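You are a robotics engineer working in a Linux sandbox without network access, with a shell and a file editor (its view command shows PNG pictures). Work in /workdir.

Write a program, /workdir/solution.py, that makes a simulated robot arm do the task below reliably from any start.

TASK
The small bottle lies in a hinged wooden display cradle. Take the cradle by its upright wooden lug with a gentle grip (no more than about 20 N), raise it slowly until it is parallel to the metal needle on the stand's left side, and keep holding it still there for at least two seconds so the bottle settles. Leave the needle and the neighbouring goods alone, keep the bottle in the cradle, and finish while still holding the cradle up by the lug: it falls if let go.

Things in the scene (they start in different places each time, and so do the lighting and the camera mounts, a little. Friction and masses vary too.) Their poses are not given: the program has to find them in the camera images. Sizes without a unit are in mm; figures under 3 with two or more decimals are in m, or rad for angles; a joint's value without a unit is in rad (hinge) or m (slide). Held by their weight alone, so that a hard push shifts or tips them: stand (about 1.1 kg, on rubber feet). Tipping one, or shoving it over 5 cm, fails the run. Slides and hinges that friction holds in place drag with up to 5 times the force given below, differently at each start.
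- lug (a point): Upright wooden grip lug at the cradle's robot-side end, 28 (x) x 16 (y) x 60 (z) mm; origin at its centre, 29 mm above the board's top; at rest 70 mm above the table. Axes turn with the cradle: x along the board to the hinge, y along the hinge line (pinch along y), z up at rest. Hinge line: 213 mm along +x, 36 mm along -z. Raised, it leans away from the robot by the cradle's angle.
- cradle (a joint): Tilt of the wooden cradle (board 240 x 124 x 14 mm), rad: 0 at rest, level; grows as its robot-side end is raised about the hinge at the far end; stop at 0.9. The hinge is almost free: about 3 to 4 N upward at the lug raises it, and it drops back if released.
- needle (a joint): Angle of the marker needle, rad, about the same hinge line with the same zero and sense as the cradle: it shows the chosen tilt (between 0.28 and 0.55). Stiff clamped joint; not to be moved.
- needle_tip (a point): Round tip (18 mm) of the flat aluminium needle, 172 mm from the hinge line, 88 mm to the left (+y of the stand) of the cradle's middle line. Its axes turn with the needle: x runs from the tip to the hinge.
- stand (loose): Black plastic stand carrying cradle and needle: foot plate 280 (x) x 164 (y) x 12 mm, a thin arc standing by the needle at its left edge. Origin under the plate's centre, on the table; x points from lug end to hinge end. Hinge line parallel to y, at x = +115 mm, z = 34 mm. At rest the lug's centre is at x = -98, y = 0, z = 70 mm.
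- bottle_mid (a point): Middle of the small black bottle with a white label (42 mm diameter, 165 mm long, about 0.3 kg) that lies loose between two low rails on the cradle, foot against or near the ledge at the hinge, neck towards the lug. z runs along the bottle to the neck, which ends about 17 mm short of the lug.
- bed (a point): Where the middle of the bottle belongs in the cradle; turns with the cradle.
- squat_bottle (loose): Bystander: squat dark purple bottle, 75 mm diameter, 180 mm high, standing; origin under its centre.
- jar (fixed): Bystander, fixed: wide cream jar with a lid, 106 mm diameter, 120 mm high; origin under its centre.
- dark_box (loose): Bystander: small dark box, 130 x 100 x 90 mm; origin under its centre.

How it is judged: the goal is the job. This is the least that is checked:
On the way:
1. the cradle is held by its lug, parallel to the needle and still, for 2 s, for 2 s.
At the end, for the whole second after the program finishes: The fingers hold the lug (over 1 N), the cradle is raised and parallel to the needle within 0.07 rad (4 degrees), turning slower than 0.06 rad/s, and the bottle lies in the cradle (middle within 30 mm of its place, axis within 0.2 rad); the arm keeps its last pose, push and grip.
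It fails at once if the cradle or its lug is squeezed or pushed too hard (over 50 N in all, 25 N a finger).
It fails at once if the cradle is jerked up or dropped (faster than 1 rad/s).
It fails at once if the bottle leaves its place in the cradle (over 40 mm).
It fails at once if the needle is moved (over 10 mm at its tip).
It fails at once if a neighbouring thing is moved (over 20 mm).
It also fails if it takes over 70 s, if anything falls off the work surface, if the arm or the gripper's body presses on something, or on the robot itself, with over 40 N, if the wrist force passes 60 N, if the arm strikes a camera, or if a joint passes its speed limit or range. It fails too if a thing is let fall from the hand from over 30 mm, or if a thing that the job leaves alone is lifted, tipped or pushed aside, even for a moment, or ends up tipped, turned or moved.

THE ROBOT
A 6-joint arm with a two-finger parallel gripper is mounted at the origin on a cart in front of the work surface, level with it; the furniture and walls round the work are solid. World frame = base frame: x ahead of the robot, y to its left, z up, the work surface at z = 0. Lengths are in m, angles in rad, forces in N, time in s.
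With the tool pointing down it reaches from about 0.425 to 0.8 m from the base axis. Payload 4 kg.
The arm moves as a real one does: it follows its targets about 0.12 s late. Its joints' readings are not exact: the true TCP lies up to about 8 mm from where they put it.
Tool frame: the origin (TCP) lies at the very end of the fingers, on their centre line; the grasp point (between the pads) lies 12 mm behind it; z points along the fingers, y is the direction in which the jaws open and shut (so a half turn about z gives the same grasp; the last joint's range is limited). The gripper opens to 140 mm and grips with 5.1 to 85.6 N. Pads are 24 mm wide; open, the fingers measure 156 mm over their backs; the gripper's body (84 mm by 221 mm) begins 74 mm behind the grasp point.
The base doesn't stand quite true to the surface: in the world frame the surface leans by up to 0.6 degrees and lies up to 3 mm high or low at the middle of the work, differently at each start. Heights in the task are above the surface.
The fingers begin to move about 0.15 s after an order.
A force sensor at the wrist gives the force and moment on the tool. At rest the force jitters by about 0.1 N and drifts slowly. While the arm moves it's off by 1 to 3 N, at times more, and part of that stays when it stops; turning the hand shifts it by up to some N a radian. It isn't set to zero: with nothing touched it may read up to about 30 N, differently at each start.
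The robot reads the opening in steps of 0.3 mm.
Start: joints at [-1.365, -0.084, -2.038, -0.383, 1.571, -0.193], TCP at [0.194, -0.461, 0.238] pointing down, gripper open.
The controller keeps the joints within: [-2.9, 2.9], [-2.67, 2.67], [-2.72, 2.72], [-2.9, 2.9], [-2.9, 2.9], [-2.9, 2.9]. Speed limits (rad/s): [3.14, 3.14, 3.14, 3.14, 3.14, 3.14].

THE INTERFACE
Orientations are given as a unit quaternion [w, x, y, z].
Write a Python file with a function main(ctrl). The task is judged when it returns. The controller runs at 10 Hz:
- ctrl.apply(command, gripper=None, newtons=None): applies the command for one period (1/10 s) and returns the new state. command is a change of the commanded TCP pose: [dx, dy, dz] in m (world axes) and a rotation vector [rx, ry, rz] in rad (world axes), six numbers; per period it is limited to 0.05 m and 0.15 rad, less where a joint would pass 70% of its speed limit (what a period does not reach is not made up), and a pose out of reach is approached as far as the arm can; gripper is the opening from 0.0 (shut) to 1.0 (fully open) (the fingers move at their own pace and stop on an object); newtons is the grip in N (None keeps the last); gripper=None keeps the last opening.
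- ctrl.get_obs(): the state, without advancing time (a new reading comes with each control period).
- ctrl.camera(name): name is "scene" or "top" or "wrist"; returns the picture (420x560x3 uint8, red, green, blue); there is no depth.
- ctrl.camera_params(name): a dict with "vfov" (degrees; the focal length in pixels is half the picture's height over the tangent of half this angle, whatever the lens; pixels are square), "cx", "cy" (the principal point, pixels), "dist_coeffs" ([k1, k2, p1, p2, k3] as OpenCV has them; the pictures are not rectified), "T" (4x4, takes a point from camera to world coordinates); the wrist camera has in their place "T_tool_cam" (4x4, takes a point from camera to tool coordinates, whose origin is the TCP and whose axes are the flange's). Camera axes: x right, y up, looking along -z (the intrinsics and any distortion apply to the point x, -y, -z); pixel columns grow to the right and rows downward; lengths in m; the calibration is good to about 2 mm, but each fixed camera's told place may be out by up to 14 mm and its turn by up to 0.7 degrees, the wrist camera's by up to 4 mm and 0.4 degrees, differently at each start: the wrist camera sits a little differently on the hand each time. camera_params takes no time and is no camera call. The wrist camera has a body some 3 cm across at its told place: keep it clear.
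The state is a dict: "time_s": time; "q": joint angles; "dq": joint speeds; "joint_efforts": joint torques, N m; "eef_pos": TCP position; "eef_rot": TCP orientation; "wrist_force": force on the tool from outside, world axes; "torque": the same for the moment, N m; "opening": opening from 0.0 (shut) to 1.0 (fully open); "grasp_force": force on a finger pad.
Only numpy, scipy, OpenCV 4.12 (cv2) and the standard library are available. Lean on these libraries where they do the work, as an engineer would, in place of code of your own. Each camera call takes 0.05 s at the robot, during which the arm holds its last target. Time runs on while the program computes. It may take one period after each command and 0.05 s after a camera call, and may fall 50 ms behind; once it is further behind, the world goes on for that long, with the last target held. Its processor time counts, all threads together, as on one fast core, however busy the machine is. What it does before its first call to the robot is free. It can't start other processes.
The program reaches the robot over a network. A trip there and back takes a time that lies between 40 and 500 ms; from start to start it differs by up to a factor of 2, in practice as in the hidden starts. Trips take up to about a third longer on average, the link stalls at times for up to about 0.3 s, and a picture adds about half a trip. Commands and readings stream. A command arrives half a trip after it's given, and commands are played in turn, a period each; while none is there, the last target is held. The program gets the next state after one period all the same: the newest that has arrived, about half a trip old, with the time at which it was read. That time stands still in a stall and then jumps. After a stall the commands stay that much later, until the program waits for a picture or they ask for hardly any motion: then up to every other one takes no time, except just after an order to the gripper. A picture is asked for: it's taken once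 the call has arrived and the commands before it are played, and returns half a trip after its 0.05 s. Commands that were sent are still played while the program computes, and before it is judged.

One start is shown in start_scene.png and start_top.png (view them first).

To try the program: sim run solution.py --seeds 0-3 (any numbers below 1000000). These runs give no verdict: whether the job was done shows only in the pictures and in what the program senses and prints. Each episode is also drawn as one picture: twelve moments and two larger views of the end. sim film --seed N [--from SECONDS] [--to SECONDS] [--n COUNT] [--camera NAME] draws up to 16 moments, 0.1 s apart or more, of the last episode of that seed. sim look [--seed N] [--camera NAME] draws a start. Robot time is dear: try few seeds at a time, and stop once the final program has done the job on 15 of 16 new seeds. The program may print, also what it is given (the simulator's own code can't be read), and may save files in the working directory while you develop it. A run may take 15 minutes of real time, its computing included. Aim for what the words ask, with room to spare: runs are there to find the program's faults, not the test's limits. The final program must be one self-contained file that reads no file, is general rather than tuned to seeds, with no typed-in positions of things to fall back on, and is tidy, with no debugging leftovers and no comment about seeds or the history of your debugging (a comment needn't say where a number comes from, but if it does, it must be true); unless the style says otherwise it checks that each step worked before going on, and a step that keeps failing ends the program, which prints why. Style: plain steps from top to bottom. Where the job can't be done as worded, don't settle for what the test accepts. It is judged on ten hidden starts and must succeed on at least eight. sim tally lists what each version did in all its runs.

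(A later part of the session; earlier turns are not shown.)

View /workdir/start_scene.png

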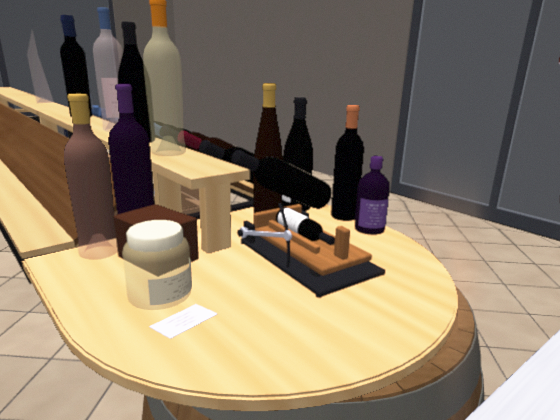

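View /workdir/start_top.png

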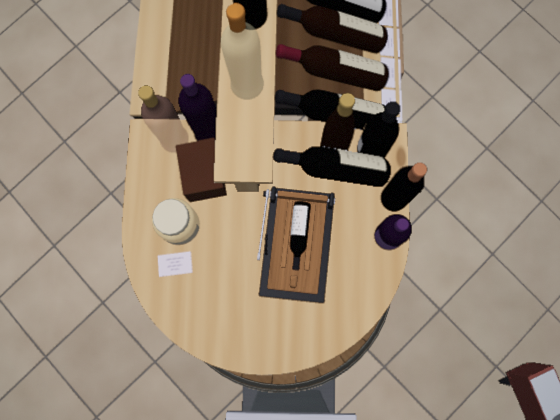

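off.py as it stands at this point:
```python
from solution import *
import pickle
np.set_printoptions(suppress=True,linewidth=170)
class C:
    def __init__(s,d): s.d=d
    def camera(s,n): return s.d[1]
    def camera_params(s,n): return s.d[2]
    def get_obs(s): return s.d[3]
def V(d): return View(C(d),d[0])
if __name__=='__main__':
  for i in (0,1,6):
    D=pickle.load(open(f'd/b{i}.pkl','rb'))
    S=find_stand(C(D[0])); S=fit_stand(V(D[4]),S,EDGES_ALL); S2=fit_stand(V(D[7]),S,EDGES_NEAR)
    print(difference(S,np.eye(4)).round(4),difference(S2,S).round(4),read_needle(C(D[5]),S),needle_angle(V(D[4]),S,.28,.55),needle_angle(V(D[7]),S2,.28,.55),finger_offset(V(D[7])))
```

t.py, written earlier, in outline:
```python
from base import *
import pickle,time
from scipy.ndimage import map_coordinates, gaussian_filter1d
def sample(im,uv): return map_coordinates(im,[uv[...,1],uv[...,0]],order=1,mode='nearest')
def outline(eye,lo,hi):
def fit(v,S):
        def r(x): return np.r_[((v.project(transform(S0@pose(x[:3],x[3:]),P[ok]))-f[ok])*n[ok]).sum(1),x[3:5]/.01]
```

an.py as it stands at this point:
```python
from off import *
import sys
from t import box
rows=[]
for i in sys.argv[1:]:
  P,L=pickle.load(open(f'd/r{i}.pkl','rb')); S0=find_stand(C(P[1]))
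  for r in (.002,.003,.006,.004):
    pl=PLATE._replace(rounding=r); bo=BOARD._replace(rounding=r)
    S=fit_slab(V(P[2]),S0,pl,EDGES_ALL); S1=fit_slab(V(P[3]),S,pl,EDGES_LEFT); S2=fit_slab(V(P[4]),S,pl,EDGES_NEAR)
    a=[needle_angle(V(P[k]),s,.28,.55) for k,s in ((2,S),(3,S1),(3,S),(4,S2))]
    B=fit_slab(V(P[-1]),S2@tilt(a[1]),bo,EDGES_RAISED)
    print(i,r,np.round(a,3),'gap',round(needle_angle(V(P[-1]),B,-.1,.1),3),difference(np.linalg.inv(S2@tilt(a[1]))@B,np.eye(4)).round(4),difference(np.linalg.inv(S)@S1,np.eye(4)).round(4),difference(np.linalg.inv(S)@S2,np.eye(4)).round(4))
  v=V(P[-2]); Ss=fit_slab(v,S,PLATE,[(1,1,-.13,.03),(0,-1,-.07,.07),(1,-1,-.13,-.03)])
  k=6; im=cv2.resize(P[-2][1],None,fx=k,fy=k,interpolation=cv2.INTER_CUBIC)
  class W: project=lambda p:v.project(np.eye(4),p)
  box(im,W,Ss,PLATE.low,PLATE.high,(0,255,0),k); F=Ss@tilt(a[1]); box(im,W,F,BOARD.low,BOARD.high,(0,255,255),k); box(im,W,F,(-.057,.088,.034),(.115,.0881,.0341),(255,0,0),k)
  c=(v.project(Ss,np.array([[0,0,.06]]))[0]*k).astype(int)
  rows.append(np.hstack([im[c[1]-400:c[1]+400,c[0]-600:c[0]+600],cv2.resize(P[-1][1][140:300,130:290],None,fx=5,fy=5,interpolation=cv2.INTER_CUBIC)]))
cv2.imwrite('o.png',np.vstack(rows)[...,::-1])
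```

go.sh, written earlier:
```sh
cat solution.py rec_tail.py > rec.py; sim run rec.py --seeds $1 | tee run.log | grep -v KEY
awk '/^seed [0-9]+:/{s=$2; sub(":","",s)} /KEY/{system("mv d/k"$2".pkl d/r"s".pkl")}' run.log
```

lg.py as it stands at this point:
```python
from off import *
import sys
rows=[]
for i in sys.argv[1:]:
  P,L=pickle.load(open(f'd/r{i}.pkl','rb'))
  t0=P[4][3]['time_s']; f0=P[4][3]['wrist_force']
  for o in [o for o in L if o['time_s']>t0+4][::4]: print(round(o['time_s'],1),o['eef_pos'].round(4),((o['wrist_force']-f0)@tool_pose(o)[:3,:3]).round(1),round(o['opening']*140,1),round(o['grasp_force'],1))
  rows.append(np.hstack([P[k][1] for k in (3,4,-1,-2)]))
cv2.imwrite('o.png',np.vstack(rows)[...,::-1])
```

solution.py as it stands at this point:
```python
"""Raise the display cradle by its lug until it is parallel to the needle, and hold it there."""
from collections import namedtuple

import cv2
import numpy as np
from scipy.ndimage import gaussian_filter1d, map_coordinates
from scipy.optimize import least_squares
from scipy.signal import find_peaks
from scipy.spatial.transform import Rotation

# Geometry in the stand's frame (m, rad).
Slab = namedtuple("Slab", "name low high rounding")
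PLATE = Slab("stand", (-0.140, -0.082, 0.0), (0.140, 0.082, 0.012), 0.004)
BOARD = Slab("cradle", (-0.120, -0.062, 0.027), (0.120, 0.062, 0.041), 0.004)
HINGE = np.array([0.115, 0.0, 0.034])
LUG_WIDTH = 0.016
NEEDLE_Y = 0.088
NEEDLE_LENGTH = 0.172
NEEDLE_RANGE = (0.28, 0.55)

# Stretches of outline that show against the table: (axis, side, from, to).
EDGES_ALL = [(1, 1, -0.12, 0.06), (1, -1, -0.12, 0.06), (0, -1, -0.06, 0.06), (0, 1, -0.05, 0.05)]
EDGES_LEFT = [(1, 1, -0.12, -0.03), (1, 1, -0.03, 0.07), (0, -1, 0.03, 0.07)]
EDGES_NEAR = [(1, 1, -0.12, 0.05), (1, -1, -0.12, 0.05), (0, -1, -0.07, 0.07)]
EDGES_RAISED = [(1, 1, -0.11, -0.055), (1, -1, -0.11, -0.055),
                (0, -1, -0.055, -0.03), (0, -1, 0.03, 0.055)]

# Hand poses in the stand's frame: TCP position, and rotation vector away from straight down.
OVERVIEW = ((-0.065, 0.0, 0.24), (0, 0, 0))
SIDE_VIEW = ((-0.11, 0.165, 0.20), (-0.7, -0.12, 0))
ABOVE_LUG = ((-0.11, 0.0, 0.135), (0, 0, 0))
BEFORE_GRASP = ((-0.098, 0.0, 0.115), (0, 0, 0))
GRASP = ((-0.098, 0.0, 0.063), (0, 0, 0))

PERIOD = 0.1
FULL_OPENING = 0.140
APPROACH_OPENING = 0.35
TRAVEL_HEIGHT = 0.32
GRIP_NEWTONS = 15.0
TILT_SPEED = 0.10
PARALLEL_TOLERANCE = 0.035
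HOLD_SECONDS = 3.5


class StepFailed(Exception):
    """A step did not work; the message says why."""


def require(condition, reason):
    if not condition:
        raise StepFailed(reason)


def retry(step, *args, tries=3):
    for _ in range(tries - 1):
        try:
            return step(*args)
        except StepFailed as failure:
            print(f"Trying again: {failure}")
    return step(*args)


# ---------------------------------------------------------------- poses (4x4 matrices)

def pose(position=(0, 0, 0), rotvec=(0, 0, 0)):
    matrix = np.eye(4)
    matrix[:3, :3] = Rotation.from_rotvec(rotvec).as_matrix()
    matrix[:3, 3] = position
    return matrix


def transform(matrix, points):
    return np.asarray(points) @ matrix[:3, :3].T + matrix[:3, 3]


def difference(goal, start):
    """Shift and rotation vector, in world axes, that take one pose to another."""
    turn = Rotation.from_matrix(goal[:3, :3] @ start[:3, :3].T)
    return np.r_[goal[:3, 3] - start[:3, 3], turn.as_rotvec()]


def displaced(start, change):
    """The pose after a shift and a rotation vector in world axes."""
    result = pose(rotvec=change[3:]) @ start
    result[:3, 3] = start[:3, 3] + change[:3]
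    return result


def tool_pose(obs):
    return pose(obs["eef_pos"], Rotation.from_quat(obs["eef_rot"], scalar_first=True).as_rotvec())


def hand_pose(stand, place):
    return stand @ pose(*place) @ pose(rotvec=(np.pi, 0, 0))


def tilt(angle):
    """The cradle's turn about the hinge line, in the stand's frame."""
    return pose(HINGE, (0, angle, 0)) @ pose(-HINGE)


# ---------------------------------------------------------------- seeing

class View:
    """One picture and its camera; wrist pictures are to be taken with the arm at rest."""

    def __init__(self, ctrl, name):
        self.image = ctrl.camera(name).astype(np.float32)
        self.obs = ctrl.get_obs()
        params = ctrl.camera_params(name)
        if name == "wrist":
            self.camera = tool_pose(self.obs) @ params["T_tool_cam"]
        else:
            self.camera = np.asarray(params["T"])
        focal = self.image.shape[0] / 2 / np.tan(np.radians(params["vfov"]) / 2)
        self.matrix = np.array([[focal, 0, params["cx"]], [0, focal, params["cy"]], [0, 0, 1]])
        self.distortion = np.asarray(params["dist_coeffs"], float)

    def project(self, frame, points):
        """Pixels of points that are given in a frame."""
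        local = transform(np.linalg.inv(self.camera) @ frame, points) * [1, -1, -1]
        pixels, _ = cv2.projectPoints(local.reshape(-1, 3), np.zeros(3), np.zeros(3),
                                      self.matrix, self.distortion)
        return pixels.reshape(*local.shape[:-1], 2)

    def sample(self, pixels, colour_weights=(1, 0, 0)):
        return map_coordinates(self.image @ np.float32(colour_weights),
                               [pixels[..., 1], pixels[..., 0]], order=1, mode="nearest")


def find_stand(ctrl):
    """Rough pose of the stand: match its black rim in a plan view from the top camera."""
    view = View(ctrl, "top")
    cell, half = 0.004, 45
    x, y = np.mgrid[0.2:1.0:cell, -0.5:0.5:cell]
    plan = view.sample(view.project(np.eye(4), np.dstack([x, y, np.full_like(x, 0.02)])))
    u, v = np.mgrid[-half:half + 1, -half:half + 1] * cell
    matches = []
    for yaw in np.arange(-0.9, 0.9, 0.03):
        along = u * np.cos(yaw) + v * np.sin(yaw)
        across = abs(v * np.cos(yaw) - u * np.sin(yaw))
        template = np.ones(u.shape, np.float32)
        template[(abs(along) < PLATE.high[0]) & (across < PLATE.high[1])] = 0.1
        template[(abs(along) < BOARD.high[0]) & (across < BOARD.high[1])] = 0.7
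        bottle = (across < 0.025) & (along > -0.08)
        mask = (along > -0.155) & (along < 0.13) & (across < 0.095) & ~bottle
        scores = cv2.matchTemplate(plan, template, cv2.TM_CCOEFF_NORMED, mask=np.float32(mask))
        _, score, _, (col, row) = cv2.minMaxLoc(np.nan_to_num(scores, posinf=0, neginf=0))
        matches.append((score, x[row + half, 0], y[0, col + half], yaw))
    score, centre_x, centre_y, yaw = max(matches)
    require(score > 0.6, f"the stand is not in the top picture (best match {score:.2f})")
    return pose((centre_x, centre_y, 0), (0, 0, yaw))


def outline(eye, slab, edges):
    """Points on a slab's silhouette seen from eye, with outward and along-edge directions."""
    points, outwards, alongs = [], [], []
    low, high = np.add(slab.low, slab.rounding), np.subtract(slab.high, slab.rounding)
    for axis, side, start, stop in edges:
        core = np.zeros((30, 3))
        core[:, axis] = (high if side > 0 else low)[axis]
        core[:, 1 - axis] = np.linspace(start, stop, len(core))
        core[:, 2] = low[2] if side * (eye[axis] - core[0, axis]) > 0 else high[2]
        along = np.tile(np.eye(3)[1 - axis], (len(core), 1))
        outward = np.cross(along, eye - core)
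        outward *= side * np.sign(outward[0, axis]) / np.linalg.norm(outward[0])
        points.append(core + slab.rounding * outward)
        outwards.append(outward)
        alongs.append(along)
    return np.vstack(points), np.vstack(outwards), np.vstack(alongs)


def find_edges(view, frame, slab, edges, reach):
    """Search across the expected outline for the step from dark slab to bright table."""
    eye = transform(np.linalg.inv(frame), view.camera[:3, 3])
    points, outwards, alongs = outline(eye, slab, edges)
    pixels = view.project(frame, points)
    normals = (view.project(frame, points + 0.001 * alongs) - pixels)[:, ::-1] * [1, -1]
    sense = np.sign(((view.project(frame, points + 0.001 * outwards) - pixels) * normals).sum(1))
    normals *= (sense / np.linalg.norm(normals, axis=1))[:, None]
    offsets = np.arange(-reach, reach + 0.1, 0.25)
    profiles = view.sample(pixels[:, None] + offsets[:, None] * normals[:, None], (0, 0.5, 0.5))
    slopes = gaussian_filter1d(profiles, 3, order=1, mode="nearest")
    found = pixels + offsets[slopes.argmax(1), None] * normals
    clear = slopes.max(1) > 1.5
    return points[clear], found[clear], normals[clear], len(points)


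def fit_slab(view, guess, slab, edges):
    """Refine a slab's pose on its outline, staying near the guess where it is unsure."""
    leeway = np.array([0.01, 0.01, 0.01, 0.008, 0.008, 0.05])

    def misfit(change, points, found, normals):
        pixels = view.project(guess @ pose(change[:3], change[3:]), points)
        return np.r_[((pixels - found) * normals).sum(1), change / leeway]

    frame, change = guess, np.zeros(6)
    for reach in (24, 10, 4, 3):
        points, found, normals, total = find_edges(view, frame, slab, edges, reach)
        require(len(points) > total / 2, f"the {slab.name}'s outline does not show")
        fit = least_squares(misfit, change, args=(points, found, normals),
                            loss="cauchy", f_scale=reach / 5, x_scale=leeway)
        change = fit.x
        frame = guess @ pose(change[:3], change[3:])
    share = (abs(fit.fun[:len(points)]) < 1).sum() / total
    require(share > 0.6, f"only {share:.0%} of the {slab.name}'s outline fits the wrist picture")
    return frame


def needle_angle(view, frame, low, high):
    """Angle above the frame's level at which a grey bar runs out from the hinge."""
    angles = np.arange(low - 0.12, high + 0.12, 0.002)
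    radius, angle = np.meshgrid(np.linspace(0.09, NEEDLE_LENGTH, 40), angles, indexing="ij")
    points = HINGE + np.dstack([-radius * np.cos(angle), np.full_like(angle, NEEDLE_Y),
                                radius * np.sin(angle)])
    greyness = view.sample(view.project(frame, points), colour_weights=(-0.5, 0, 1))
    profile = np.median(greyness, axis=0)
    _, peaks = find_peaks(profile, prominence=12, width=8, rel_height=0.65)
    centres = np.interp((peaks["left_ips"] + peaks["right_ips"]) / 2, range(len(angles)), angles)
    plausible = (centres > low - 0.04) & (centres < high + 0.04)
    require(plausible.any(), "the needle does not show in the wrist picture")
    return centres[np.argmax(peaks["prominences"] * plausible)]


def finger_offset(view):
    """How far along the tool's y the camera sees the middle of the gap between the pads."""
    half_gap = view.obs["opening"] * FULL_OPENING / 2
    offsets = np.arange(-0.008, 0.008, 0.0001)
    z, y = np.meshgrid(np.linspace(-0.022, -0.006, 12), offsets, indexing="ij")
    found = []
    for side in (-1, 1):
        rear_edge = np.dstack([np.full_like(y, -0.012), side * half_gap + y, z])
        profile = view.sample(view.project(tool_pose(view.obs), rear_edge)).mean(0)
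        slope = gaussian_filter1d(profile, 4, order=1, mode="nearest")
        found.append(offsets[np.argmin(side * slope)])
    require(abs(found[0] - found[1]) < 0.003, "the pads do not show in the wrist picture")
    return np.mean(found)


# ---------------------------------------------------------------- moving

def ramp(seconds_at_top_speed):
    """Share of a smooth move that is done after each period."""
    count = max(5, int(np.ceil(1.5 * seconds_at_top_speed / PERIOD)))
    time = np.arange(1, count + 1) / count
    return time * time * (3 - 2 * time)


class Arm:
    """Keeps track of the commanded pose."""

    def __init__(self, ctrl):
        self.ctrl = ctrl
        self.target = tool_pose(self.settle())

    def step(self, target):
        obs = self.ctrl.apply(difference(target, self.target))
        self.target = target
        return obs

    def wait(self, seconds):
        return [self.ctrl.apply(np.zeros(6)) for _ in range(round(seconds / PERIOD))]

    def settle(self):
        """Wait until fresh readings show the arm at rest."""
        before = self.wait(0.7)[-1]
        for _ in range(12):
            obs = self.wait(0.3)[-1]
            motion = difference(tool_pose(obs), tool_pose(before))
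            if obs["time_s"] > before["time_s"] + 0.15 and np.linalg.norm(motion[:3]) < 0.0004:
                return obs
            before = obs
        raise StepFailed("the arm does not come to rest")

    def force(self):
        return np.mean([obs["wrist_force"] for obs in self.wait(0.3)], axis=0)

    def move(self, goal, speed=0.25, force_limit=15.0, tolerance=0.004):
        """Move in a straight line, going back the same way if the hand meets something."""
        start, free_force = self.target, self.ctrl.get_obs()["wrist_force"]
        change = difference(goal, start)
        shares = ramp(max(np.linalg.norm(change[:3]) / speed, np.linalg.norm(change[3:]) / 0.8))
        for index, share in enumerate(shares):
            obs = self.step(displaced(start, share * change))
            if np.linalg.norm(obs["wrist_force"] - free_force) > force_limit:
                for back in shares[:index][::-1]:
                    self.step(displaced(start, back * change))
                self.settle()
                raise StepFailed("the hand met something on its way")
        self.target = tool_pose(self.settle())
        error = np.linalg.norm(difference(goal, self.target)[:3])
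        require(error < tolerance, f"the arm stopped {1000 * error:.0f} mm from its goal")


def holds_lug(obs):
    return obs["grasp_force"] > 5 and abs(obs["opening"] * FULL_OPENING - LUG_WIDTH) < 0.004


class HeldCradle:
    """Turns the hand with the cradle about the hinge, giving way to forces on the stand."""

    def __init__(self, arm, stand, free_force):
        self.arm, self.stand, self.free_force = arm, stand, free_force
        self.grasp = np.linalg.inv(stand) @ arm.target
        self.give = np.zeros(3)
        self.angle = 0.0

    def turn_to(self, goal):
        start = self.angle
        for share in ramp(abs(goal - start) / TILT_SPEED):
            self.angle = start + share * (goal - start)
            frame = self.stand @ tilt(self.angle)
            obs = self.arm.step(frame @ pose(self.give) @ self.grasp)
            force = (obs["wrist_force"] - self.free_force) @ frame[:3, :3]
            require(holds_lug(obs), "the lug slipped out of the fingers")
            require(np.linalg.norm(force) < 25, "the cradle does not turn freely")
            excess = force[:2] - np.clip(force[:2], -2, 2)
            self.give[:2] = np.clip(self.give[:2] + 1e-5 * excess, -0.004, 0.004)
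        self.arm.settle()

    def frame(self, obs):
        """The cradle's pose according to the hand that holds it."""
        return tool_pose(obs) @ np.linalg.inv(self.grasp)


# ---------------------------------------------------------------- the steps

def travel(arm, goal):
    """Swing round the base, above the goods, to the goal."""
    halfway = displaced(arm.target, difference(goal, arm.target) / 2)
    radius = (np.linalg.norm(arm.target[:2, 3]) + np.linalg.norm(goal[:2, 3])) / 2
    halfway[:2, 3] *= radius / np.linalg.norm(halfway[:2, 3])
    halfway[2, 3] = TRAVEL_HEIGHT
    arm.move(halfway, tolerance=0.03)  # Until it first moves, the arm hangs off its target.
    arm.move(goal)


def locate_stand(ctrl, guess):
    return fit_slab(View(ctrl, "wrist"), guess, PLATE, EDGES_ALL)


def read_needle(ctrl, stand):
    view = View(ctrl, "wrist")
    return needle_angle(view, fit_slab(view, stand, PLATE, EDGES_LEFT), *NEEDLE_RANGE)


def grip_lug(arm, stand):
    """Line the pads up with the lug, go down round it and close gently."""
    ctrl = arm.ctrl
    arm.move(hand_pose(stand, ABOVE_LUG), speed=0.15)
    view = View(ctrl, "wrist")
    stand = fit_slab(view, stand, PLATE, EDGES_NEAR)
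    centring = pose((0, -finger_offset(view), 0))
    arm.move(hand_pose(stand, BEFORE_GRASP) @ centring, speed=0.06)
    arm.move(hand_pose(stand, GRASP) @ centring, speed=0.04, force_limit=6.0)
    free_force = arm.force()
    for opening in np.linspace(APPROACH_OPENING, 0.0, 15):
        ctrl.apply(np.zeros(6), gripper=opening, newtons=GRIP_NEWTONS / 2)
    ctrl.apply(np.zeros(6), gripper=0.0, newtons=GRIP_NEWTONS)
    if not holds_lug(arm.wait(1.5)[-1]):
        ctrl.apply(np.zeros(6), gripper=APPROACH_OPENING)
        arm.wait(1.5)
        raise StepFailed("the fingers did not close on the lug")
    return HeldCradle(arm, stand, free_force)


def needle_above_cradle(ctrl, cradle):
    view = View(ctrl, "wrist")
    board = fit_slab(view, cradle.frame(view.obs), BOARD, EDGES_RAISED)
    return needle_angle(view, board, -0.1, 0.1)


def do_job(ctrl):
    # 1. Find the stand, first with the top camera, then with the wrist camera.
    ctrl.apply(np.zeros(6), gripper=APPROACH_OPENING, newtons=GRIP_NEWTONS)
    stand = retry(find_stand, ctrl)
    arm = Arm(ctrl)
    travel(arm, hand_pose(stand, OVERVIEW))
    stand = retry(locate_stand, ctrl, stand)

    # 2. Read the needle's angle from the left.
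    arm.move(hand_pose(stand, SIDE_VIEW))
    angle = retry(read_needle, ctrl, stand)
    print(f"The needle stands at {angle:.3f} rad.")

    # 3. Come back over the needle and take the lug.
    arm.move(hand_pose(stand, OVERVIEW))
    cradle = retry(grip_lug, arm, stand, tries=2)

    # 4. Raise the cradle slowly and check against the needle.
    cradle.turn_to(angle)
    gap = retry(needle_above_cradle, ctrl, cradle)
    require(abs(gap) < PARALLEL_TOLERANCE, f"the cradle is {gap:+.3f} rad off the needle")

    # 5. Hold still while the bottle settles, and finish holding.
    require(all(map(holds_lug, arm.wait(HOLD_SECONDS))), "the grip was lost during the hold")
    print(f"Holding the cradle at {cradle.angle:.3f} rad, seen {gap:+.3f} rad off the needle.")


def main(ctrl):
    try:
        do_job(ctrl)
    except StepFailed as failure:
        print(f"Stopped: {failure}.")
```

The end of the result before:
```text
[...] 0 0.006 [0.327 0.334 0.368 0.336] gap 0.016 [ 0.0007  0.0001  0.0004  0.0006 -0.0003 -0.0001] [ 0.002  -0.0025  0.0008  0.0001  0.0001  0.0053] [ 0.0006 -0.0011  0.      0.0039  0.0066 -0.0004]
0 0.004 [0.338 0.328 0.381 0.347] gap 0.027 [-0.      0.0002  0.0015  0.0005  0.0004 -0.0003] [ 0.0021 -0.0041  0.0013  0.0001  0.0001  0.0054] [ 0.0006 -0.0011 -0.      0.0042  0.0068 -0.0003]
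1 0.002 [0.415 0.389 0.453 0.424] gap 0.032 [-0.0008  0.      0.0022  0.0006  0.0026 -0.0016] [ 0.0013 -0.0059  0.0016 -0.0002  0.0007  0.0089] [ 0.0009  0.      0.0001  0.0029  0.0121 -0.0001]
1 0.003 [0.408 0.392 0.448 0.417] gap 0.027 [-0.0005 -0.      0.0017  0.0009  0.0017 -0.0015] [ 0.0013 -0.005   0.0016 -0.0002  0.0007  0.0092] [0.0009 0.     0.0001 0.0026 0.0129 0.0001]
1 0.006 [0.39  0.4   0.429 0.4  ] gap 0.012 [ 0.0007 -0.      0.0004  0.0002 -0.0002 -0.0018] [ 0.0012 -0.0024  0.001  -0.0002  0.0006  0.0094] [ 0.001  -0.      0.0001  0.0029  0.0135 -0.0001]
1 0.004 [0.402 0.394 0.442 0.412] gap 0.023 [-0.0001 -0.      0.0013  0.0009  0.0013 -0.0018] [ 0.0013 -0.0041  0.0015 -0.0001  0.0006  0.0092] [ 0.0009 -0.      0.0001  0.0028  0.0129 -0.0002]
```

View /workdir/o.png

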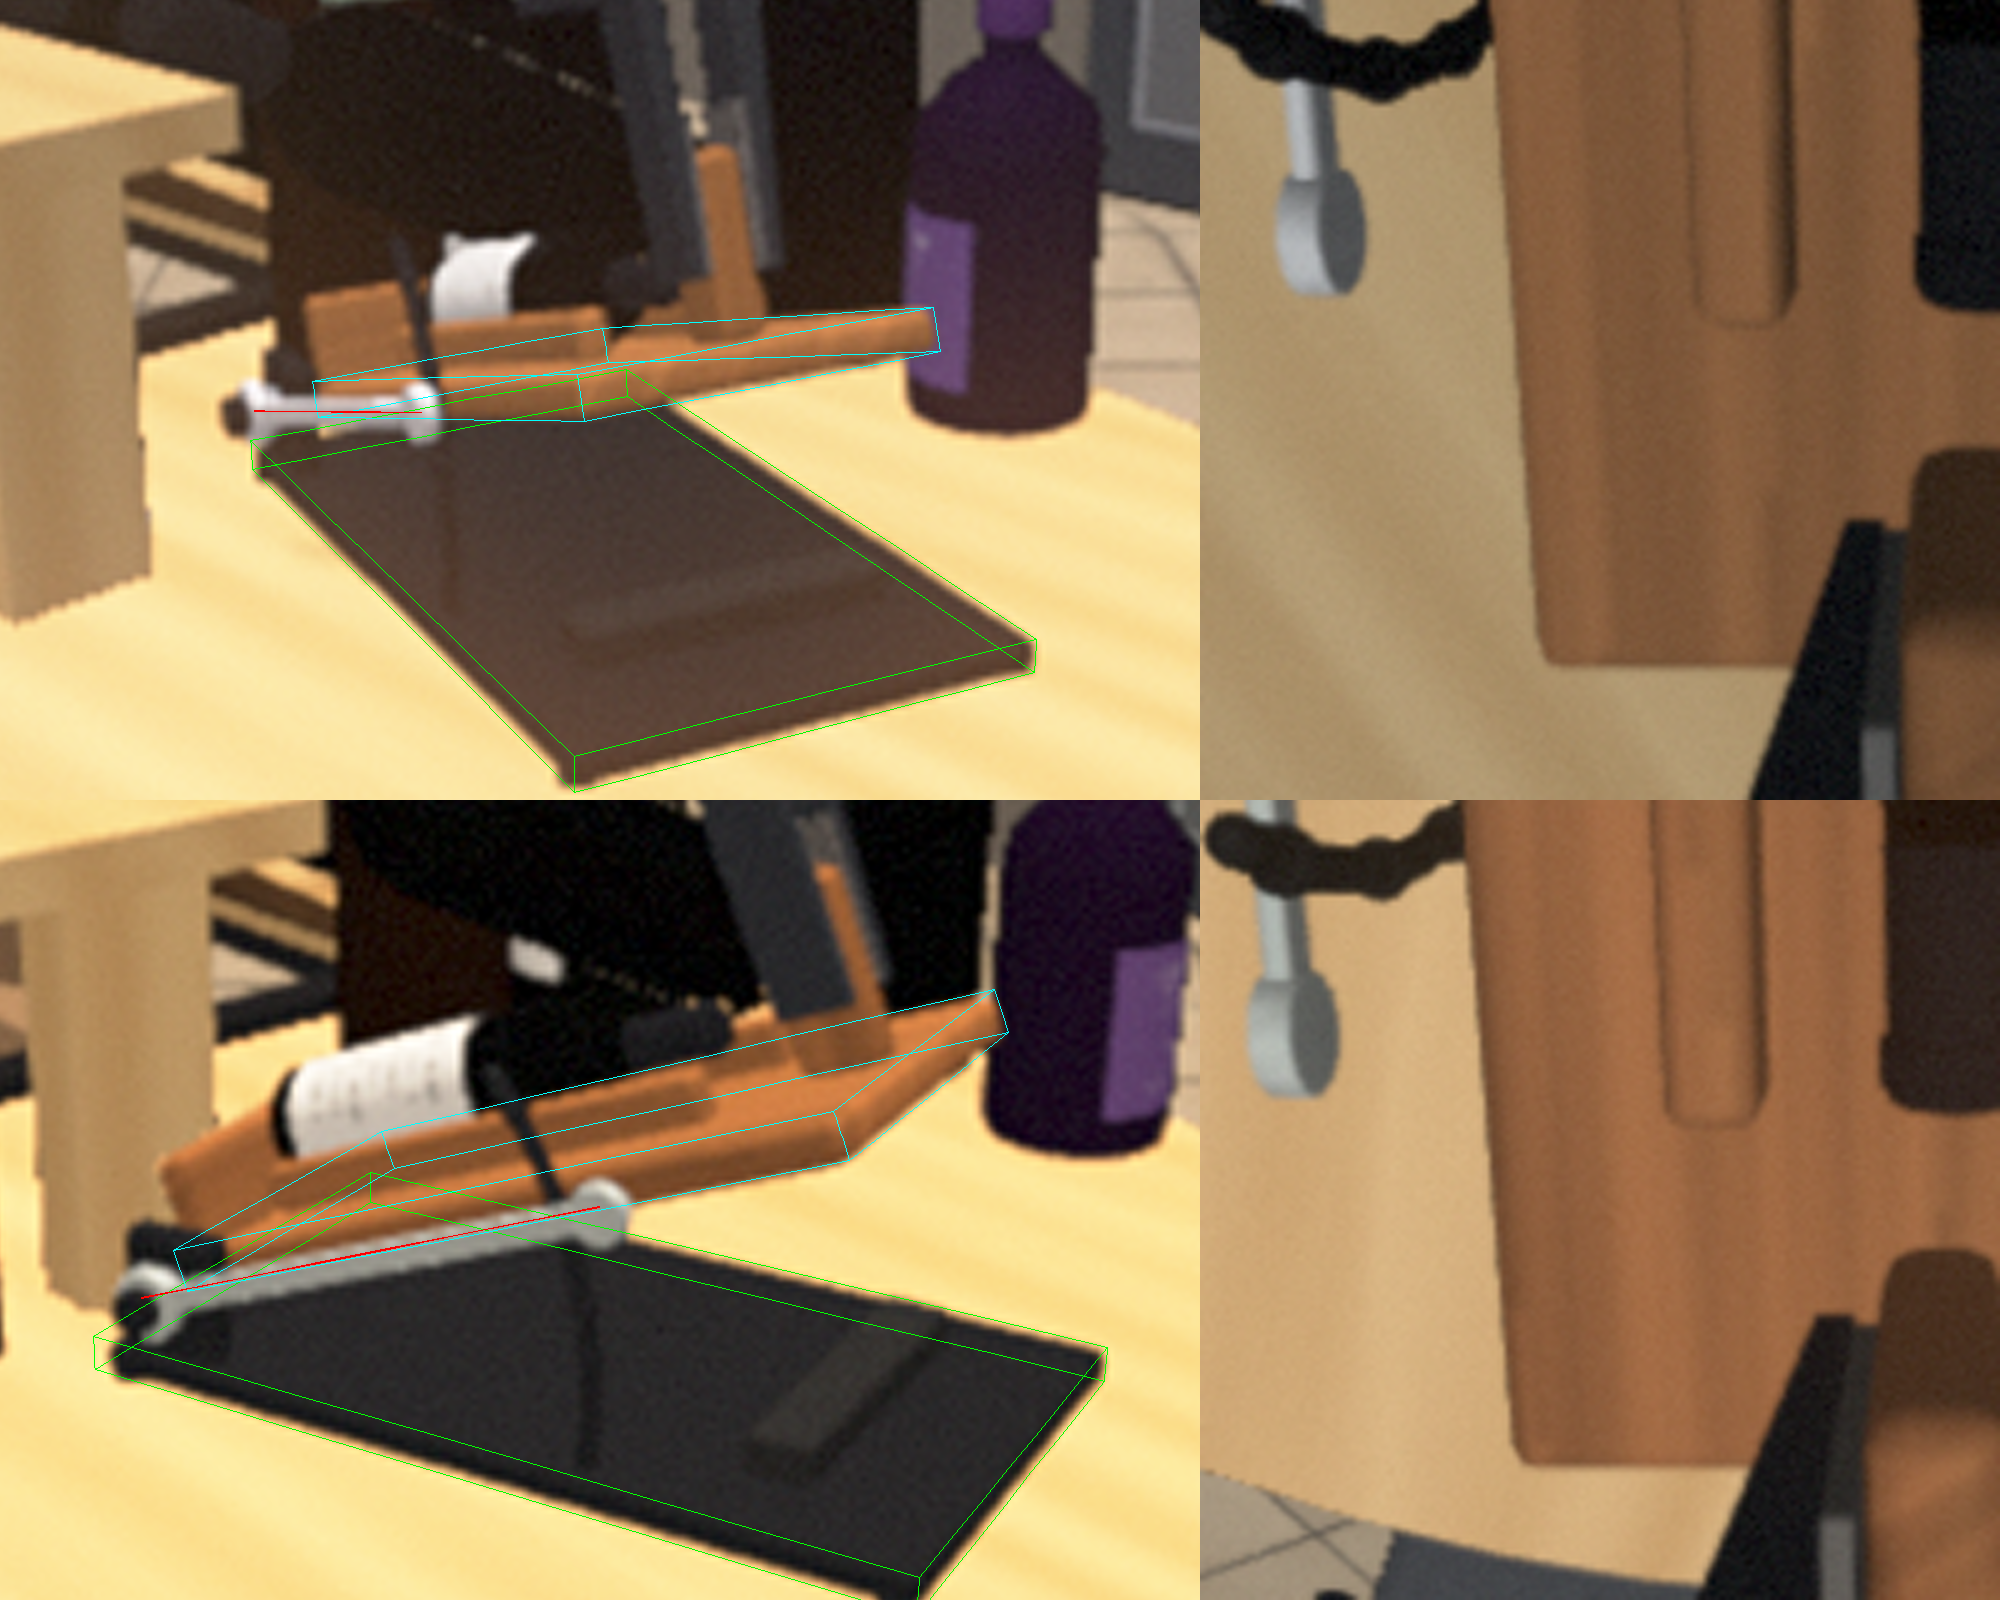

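```bash
cd /workdir; python3 - <<'E'
s=open('solution.py').read()
def rep(a,b):
    global s
    assert a in s,a
    s=s.replace(a,b)
rep("def needle_angle(view, frame, low, high):","def needle_angle(view, frame, colour_weights, low, high):")
rep("colour_weights=(-0.5, 0, 1))","colour_weights)")
rep("rel_height=0.65","rel_height=0.6")
rep("    return needle_angle(view, fit_slab(view, stand, PLATE, EDGES_LEFT), *NEEDLE_RANGE)","    stand = fit_slab(view, stand, PLATE, EDGES_LEFT)\n    return needle_angle(view, stand, GREY_ON_STAND, *NEEDLE_RANGE)")
rep("board, -0.1, 0.1","board, GREY_ON_TABLE, -0.1, 0.1")
rep("\n# Hand poses","""
# Weights of red, green and blue that make the needle stand out from what lies behind it.
GREY_ON_STAND = (-0.5, 0, 1)
GREY_ON_TABLE = (-0.95, 0, 1)

# Hand poses""")
open('solution.py','w').write(s)
E
cat > an2.py <<'E'
from off import *
import sys
for i in sys.argv[1:]:
  P,L=pickle.load(open(f'd/r{i}.pkl','rb')); S0=find_stand(C(P[1]))
  for lo,hi,r in ((0,.012,.004),(.002,.012,.003),(.002,.014,.003),(.003,.015,.003),(.004,.016,.003),(.002,.014,.004),(.003,.015,.004),(.004,.016,.004)):
    pl=Slab('s',(-.14,-.082,lo),(.14,.082,hi),r); bo=BOARD._replace(rounding=r)
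    S=fit_slab(V(P[2]),S0,pl,EDGES_ALL); S1=fit_slab(V(P[3]),S,pl,EDGES_LEFT); S2=fit_slab(V(P[4]),S,pl,EDGES_NEAR)
    a=[needle_angle(V(P[k]),s,GREY_ON_STAND if k==3 else GREY_ON_TABLE,.28,.55) for k,s in ((2,S),(3,S1),(3,S),(4,S2))]
    B=fit_slab(V(P[-1]),S2@tilt(a[1]),bo,EDGES_RAISED)
    print(i,lo,hi,r,np.round(a,3),'gap',round(needle_angle(V(P[-1]),B,GREY_ON_TABLE,-.1,.1),3),difference(np.linalg.inv(S)@S1,np.eye(4)).round(4),S[2,3].round(4))
E
python3 an2.py 0 1
```

```text
0 0 0.012 0.004 [0.31  0.328 0.382 0.326] gap 0.003 [ 0.0021 -0.0041  0.0013  0.0001  0.0001  0.0054] -0.0042
0 0.002 0.012 0.003 [0.316 0.337 0.388 0.333] gap 0.015 [ 0.0021 -0.0039  0.0012  0.0001  0.0001  0.005 ] -0.0051
0 0.002 0.014 0.003 [0.331 0.341 0.403 0.351] gap 0.017 [ 0.0022 -0.0051  0.0014  0.0001  0.0001  0.0055] -0.0071
0 0.003 0.015 0.003 [0.34  0.348 0.409 0.358] gap 0.021 [ 0.0022 -0.0051  0.0014  0.0001  0.0001  0.0051] -0.0082
0 0.004 0.016 0.003 [0.347 0.356 0.416 0.367] gap 0.019 [ 0.0022 -0.0051  0.0014  0.0001  0.0001  0.0051] -0.0092
0 0.002 0.014 0.004 [0.325 0.344 0.397 0.344] gap 0.011 [ 0.0021 -0.0042  0.0013  0.0001  0.0001  0.0054] -0.0063
0 0.003 0.015 0.004 [0.334 0.35  0.403 0.353] gap 0.013 [ 0.0021 -0.0041  0.0013  0.0001  0.0001  0.0058] -0.0073
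0 0.004 0.016 0.004 [0.34  0.359 0.41  0.359] gap 0.009 [ 0.0021 -0.0042  0.0013  0.0001  0.0001  0.005 ] -0.0083
1 0 0.012 0.004 [0.38  0.395 0.442 0.392] gap 0.007 [ 0.0013 -0.0041  0.0015 -0.0001  0.0006  0.0092] -0.0065
1 0.002 0.012 0.003 [0.387 0.403 0.448 0.399] gap 0.018 [ 0.0013 -0.0039  0.0014 -0.0001  0.0006  0.0094] -0.0074
1 0.002 0.014 0.003 [0.402 0.407 0.462 0.416] gap 0.019 [ 0.0013 -0.005   0.0016 -0.0002  0.0007  0.009 ] -0.0094
1 0.003 0.015 0.003 [0.409 0.414 0.469 0.425] gap 0.024 [ 0.0013 -0.005   0.0016 -0.0002  0.0007  0.0093] -0.0104
1 0.004 0.016 0.003 [0.416 0.422 0.476 0.432] gap 0.024 [ 0.0013 -0.005   0.0016 -0.0001  0.0006  0.0093] -0.0114
1 0.002 0.014 0.004 [0.396 0.409 0.456 0.408] gap 0.014 [ 0.0013 -0.0041  0.0015 -0.0001  0.0006  0.0095] -0.0085
1 0.003 0.015 0.004 [0.402 0.417 0.464 0.417] gap 0.017 [ 0.0013 -0.0041  0.0015 -0.0001  0.0006  0.0094] -0.0096
1 0.004 0.016 0.004 [0.409 0.424 0.47  0.425] gap 0.014 [ 0.0013 -0.0041  0.0015 -0.0001  0.0006  0.0094] -0.0105
```

```bash
cd /workdir; python3 - <<'E'
s=open('solution.py').read()
def rep(a,b):
    global s
    assert a in s,a
    s=s.replace(a,b)
rep("(-0.140, -0.082, 0.0), (0.140, 0.082, 0.012), 0.004","(-0.140, -0.082, 0.002), (0.140, 0.082, 0.012), 0.003")
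rep("PARALLEL_TOLERANCE = 0.035","PARALLEL_TOLERANCE = 0.025")
rep("slowly and check against the needle.","slowly, compare it with the needle and trim if need be.")
rep("""    require(abs(gap) <""","""    for _ in range(2):
        if abs(gap) < PARALLEL_TOLERANCE:
            break
        cradle.turn_to(cradle.angle + 0.7 * gap)
        gap = retry(needle_above_cradle, ctrl, cradle)
    require(abs(gap) <""")
open('solution.py','w').write(s)
E
bash go.sh 2-7
```

```text
seed 2: ran (37.85 s, 0.39 s of it while the program computed)
  peaks (forces smoothed over 0.04 s; joint_speed as a share of its limit): {'wrist_N': 7.89, 'joint_speed': 0.25}
  printed:
    The needle stands at 0.413 rad.
    Holding the cradle at 0.413 rad, seen +0.005 rad off the needle.
seed 3: ran (35.02 s, 0.41 s of it while the program computed)
  peaks (forces smoothed over 0.04 s; joint_speed as a share of its limit): {'wrist_N': 6.03, 'joint_speed': 0.29}
  printed:
    The needle stands at 0.333 rad.
    Holding the cradle at 0.333 rad, seen -0.003 rad off the needle.
seed 4: ran (34.86 s, 0.4 s of it while the program computed)
  peaks (forces smoothed over 0.04 s; joint_speed as a share of its limit): {'wrist_N': 7.57, 'joint_speed': 0.26}
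  printed:
    The needle stands at 0.312 rad.
    Holding the cradle at 0.312 rad, seen -0.014 rad off the needle.
seed 5: ran (36.62 s, 0.39 s of it while the program computed)
  peaks (forces smoothed over 0.04 s; joint_speed as a share of its limit): {'wrist_N': 6.38, 'joint_speed': 0.25}
  printed:
    The needle stands at 0.320 rad.
    Holding the cradle at 0.291 rad, seen -0.012 rad off the needle.
seed 6: ran (36.32 s, 0.39 s of it while the program computed)
  peaks (forces smoothed over 0.04 s; joint_speed as a share of its limit): {'wrist_N': 5.55, 'joint_speed': 0.26}
  printed:
    The needle stands at 0.380 rad.
    Holding the cradle at 0.380 rad, seen -0.005 rad off the needle.
seed 7: ran (37.71 s, 0.4 s of it while the program computed)
  peaks (forces smoothed over 0.04 s; joint_speed as a share of its limit): {'wrist_N': 7.1, 'joint_speed': 0.26}
  printed:
    The needle stands at 0.473 rad.
    Holding the cradle at 0.473 rad, seen -0.012 rad off the needle.
seed 2 drawn, picture: /workdir/pics/film_21_2.png
seed 3 drawn, picture: /workdir/pics/film_21_3.png
seed 4 drawn, picture: /workdir/pics/film_21_4.png
seed 5 drawn, picture: /workdir/pics/film_21_5.png
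seed 6 drawn, picture: /workdir/pics/film_21_6.png
seed 7 drawn, picture: /workdir/pics/film_21_7.png
6 run
```

```bash
cd /workdir; cat > an.py <<'E'
from off import *
import sys
from t import box
rows=[]
def draw(d,S,a,ac,k,half,plate=True):
  v=V(d); im=cv2.resize(d[1],None,fx=k,fy=k,interpolation=cv2.INTER_CUBIC)
  class W: project=lambda p:v.project(np.eye(4),p)
  if plate: box(im,W,S,PLATE.low,PLATE.high,(0,255,0),k)
  box(im,W,S@tilt(ac),BOARD.low,BOARD.high,(0,255,255),k); box(im,W,S@tilt(a),(-.057,.088,.034),(.115,.0881,.0341),(255,0,0),k)
  c=v.project(S,np.array([[-.03,0.02,.05]]))[0]*k
  return cv2.getRectSubPix(im,(2*half,640),(c[0],max(c[1],320)))
for i in sys.argv[1:]:
  P,L=pickle.load(open(f'd/r{i}.pkl','rb')); S0=find_stand(C(P[1]))
  S=fit_slab(V(P[2]),S0,PLATE,EDGES_ALL); S1=fit_slab(V(P[3]),S,PLATE,EDGES_LEFT); S2=fit_slab(V(P[4]),S,PLATE,EDGES_NEAR)
  a=[needle_angle(V(P[k]),s,GREY_ON_STAND if k==3 else GREY_ON_TABLE,.22,.58) for k,s in ((2,S),(3,S1),(4,S2))]
  B=fit_slab(V(P[5]),S2@tilt(a[1]),BOARD,EDGES_RAISED)
  print(i,np.round(a,3),'gap',round(needle_angle(V(P[5]),B,GREY_ON_TABLE,-.1,.1),3),*[(1e3*difference(np.linalg.inv(p)@q,np.eye(4))).round(1) for p,q in ((np.eye(4),S),(S,S1),(S,S2),(S2@tilt(a[1]),B))])
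  Ss=fit_slab(V(P[-2]),S,PLATE,[(1,1,-.13,.03),(0,-1,-.07,.07),(1,-1,-.13,-.03)])
  rows.append(np.hstack([draw(P[3],S1,a[1],0,3,250),draw(P[5],B,0,0,2.3,380,False),draw(P[-2],Ss,a[1],a[1],5,450)]))
cv2.imwrite('o.png',np.vstack(rows[:3])[...,::-1])
E
python3 an.py 5 4 7 2 3 6 0 1
```

View /workdir/o.png

```text
5 [0.275 0.32  0.292] gap -0.04 [591.1 -33.  -11.2   4.2   0.8 252.6] [-0.2 -5.9  2.2  0.1  0.2  5.8] [ 0.3 -0.2  0.   1.9  3.9  0.6] [-0.2  0.3  1.8  1.3  1.2 -1.5]
4 [0.283 0.312 0.301] gap -0.017 [556.7 -17.2  -7.7   0.5   3.7 324.9] [ 0.4 -6.4  1.9 -0.2  0.8  8. ] [ 1.  -0.  -0.1  3.7 12.3  0.2] [-1.9 -0.5  0.8  0.9  0.2  0.4]
7 [0.455 0.473 0.464] gap -0.012 [ 558.   -27.3   -6.7    1.3    1.8 -197.9] [ 1.7 -4.3  1.4 -0.1  0.4  2.2] [ 0.8 -0.  -0.2  2.8  7.6  0.2] [-0.3  0.3  2.   2.5  0.6  2.4]
2 [0.412 0.413 0.417] gap 0.004 [ 572.9    4.1  -10.     1.6    1.6 -205.2] [ 1.7 -5.6  1.5  0.   0.2  4. ] [ 0.3 -0.2  0.3  1.   5.1  0.6] [-1.   0.   1.8  0.3 -0.3 -0.1]
3 [0.32  0.333 0.334] gap -0.004 [540.1  -7.9  -9.4   0.4  -0.1  54.5] [ 0.7 -4.   1.6  0.2 -0.2  0.9] [ 0.2 -0.8 -0.3  4.2  1.2  0.7] [-0.5 -0.3  1.5  0.7 -0.  -1.8]
6 [0.373 0.38  0.381] gap -0.005 [566.    5.4  -2.6   1.5   3.6 -88.1] [ 1.6 -2.9  1.1 -0.2  0.7  6.5] [ 0.9 -0.5 -0.3  1.5 14.5 -0.3] [ 0.4 -0.2  2.1 -0.4  0.9 -2.3]
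0 [0.316 0.337 0.333] gap 0.008 [ 587.3  -23.    -5.1    1.8    3.3 -301.3] [ 2.1 -3.9  1.2  0.1  0.1  5. ] [ 0.5 -1.1  0.   3.9  6.2 -0.2] [-0.1  0.1  0.6  0.9 -0.8 -0.5]
1 [0.387 0.403 0.399] gap 0.012 [544.4  49.3  -7.4   1.1   3.4 324.3] [ 1.3 -3.9  1.4 -0.1  0.6  9.4] [ 0.9  0.   0.1  2.6 12.9  0.1] [-0.2 -0.   0.5  0.4 -0.7 -1.6]
```

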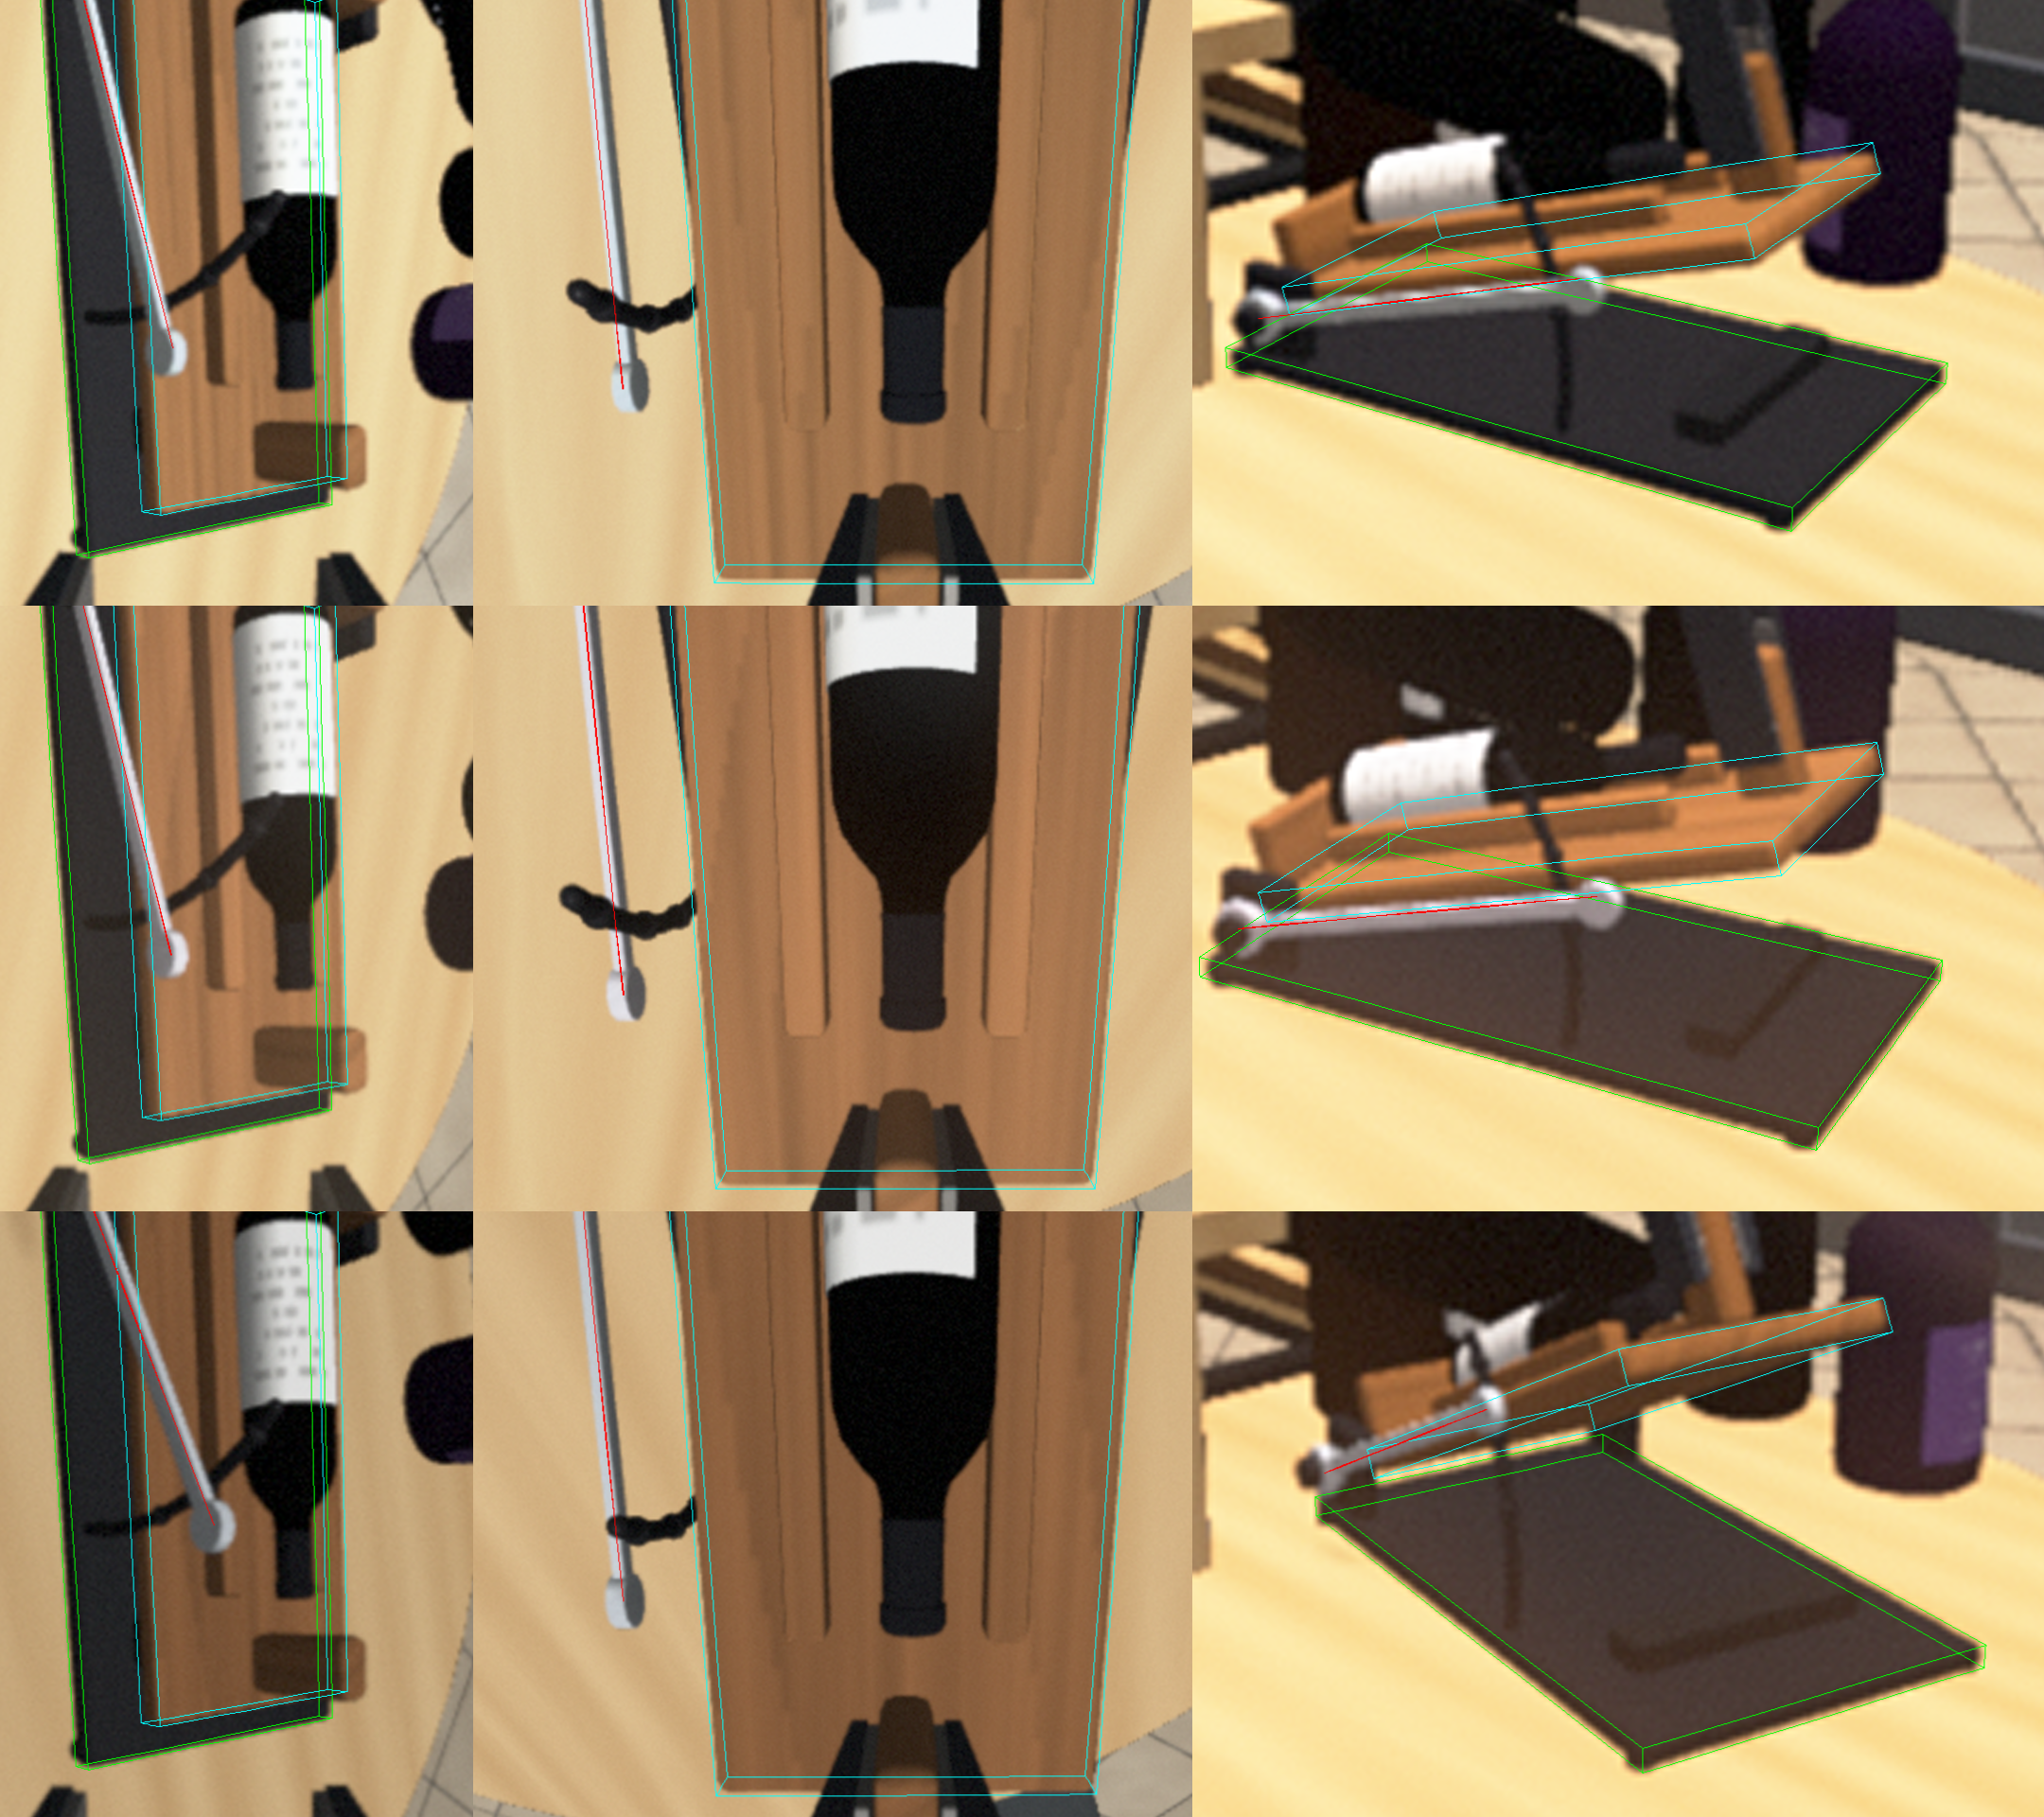

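```bash
cd /workdir; cat > an3.py <<'E'
from off import *
import sys, solution
for i in sys.argv[1:]:
  P,L=pickle.load(open(f'd/r{i}.pkl','rb')); S0=find_stand(C(P[1]))
  S=fit_slab(V(P[2]),S0,PLATE,EDGES_ALL); S1=fit_slab(V(P[3]),S,PLATE,EDGES_LEFT); S2=fit_slab(V(P[4]),S,PLATE,EDGES_NEAR)
  out=[]
  for h in (.6,.7,.8,.85):
    def fp(p,**k):
        global pr,pk; pr=p; k['rel_height']=h; pk=find_peaks(p,**k); return pk
    solution.find_peaks=fp
    out+=[needle_angle(V(P[3]),S1,GREY_ON_STAND,.28,.55)]
  m=pr.argmax(); print(i,np.round(out,3),pr[m-36:m+30:3].astype(int),pk[1]['prominences'].round(),end=' ')
  h=.6; print(needle_angle(V(P[4]),S2,GREY_ON_TABLE,.28,.55).round(3),pk[1]['prominences'].round())
E
python3 an3.py 0 1 2 3 4 5 6 7
```

```text
0 [0.337 0.336 0.335 0.334] [32 40 47 50 51 52 53 54 58 63 69 77 82 81 77 67 49 27 11  2 -2 -4] [78.] 0.333 [68.]
1 [0.403 0.402 0.401 0.4  ] [26 33 38 40 41 41 42 44 48 54 61 68 70 67 60 43 22  6 -1 -5 -7 -8] [73.] 0.399 [72.]
2 [0.413 0.412 0.411 0.411] [20 36 49 59 63 65 67 69 70 74 78 84 90 88 84 74 53 28  8  0 -4 -6] [98.] 0.417 [73.]
3 [0.333 0.33  0.328 0.326] [32 38 41 42 44 45 47 50 57 65 74 82 84 81 72 54 31 12  4 -2 -4 -5] [74.] 0.334 [80.]
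4 [0.312 0.306 0.302 0.301] [ 43  49  53  56  57  59  61  66  75  86  98 108 111 110 106  90  64  35  13   5   0  -2] [92.] 0.301 [85.]
5 [0.32  0.315 0.302 0.3  ] [ 38  44  48  50  51  52  55  59  67  82  99 114 123 123 120 111  90  60  28   9   0  -2] [98.] 0.292 [92.]
6 [0.38  0.379 0.378 0.377] [32 42 48 49 51 52 53 56 62 71 82 92 96 94 87 71 45 20  6  0 -3 -5] [99.] 0.381 [83.]
7 [0.473 0.471 0.47  0.47 ] [17 30 39 43 46 46 47 48 52 60 72 84 94 92 88 69 41 17  3 -2 -4 -5] [101.] 0.464 [85.]
```

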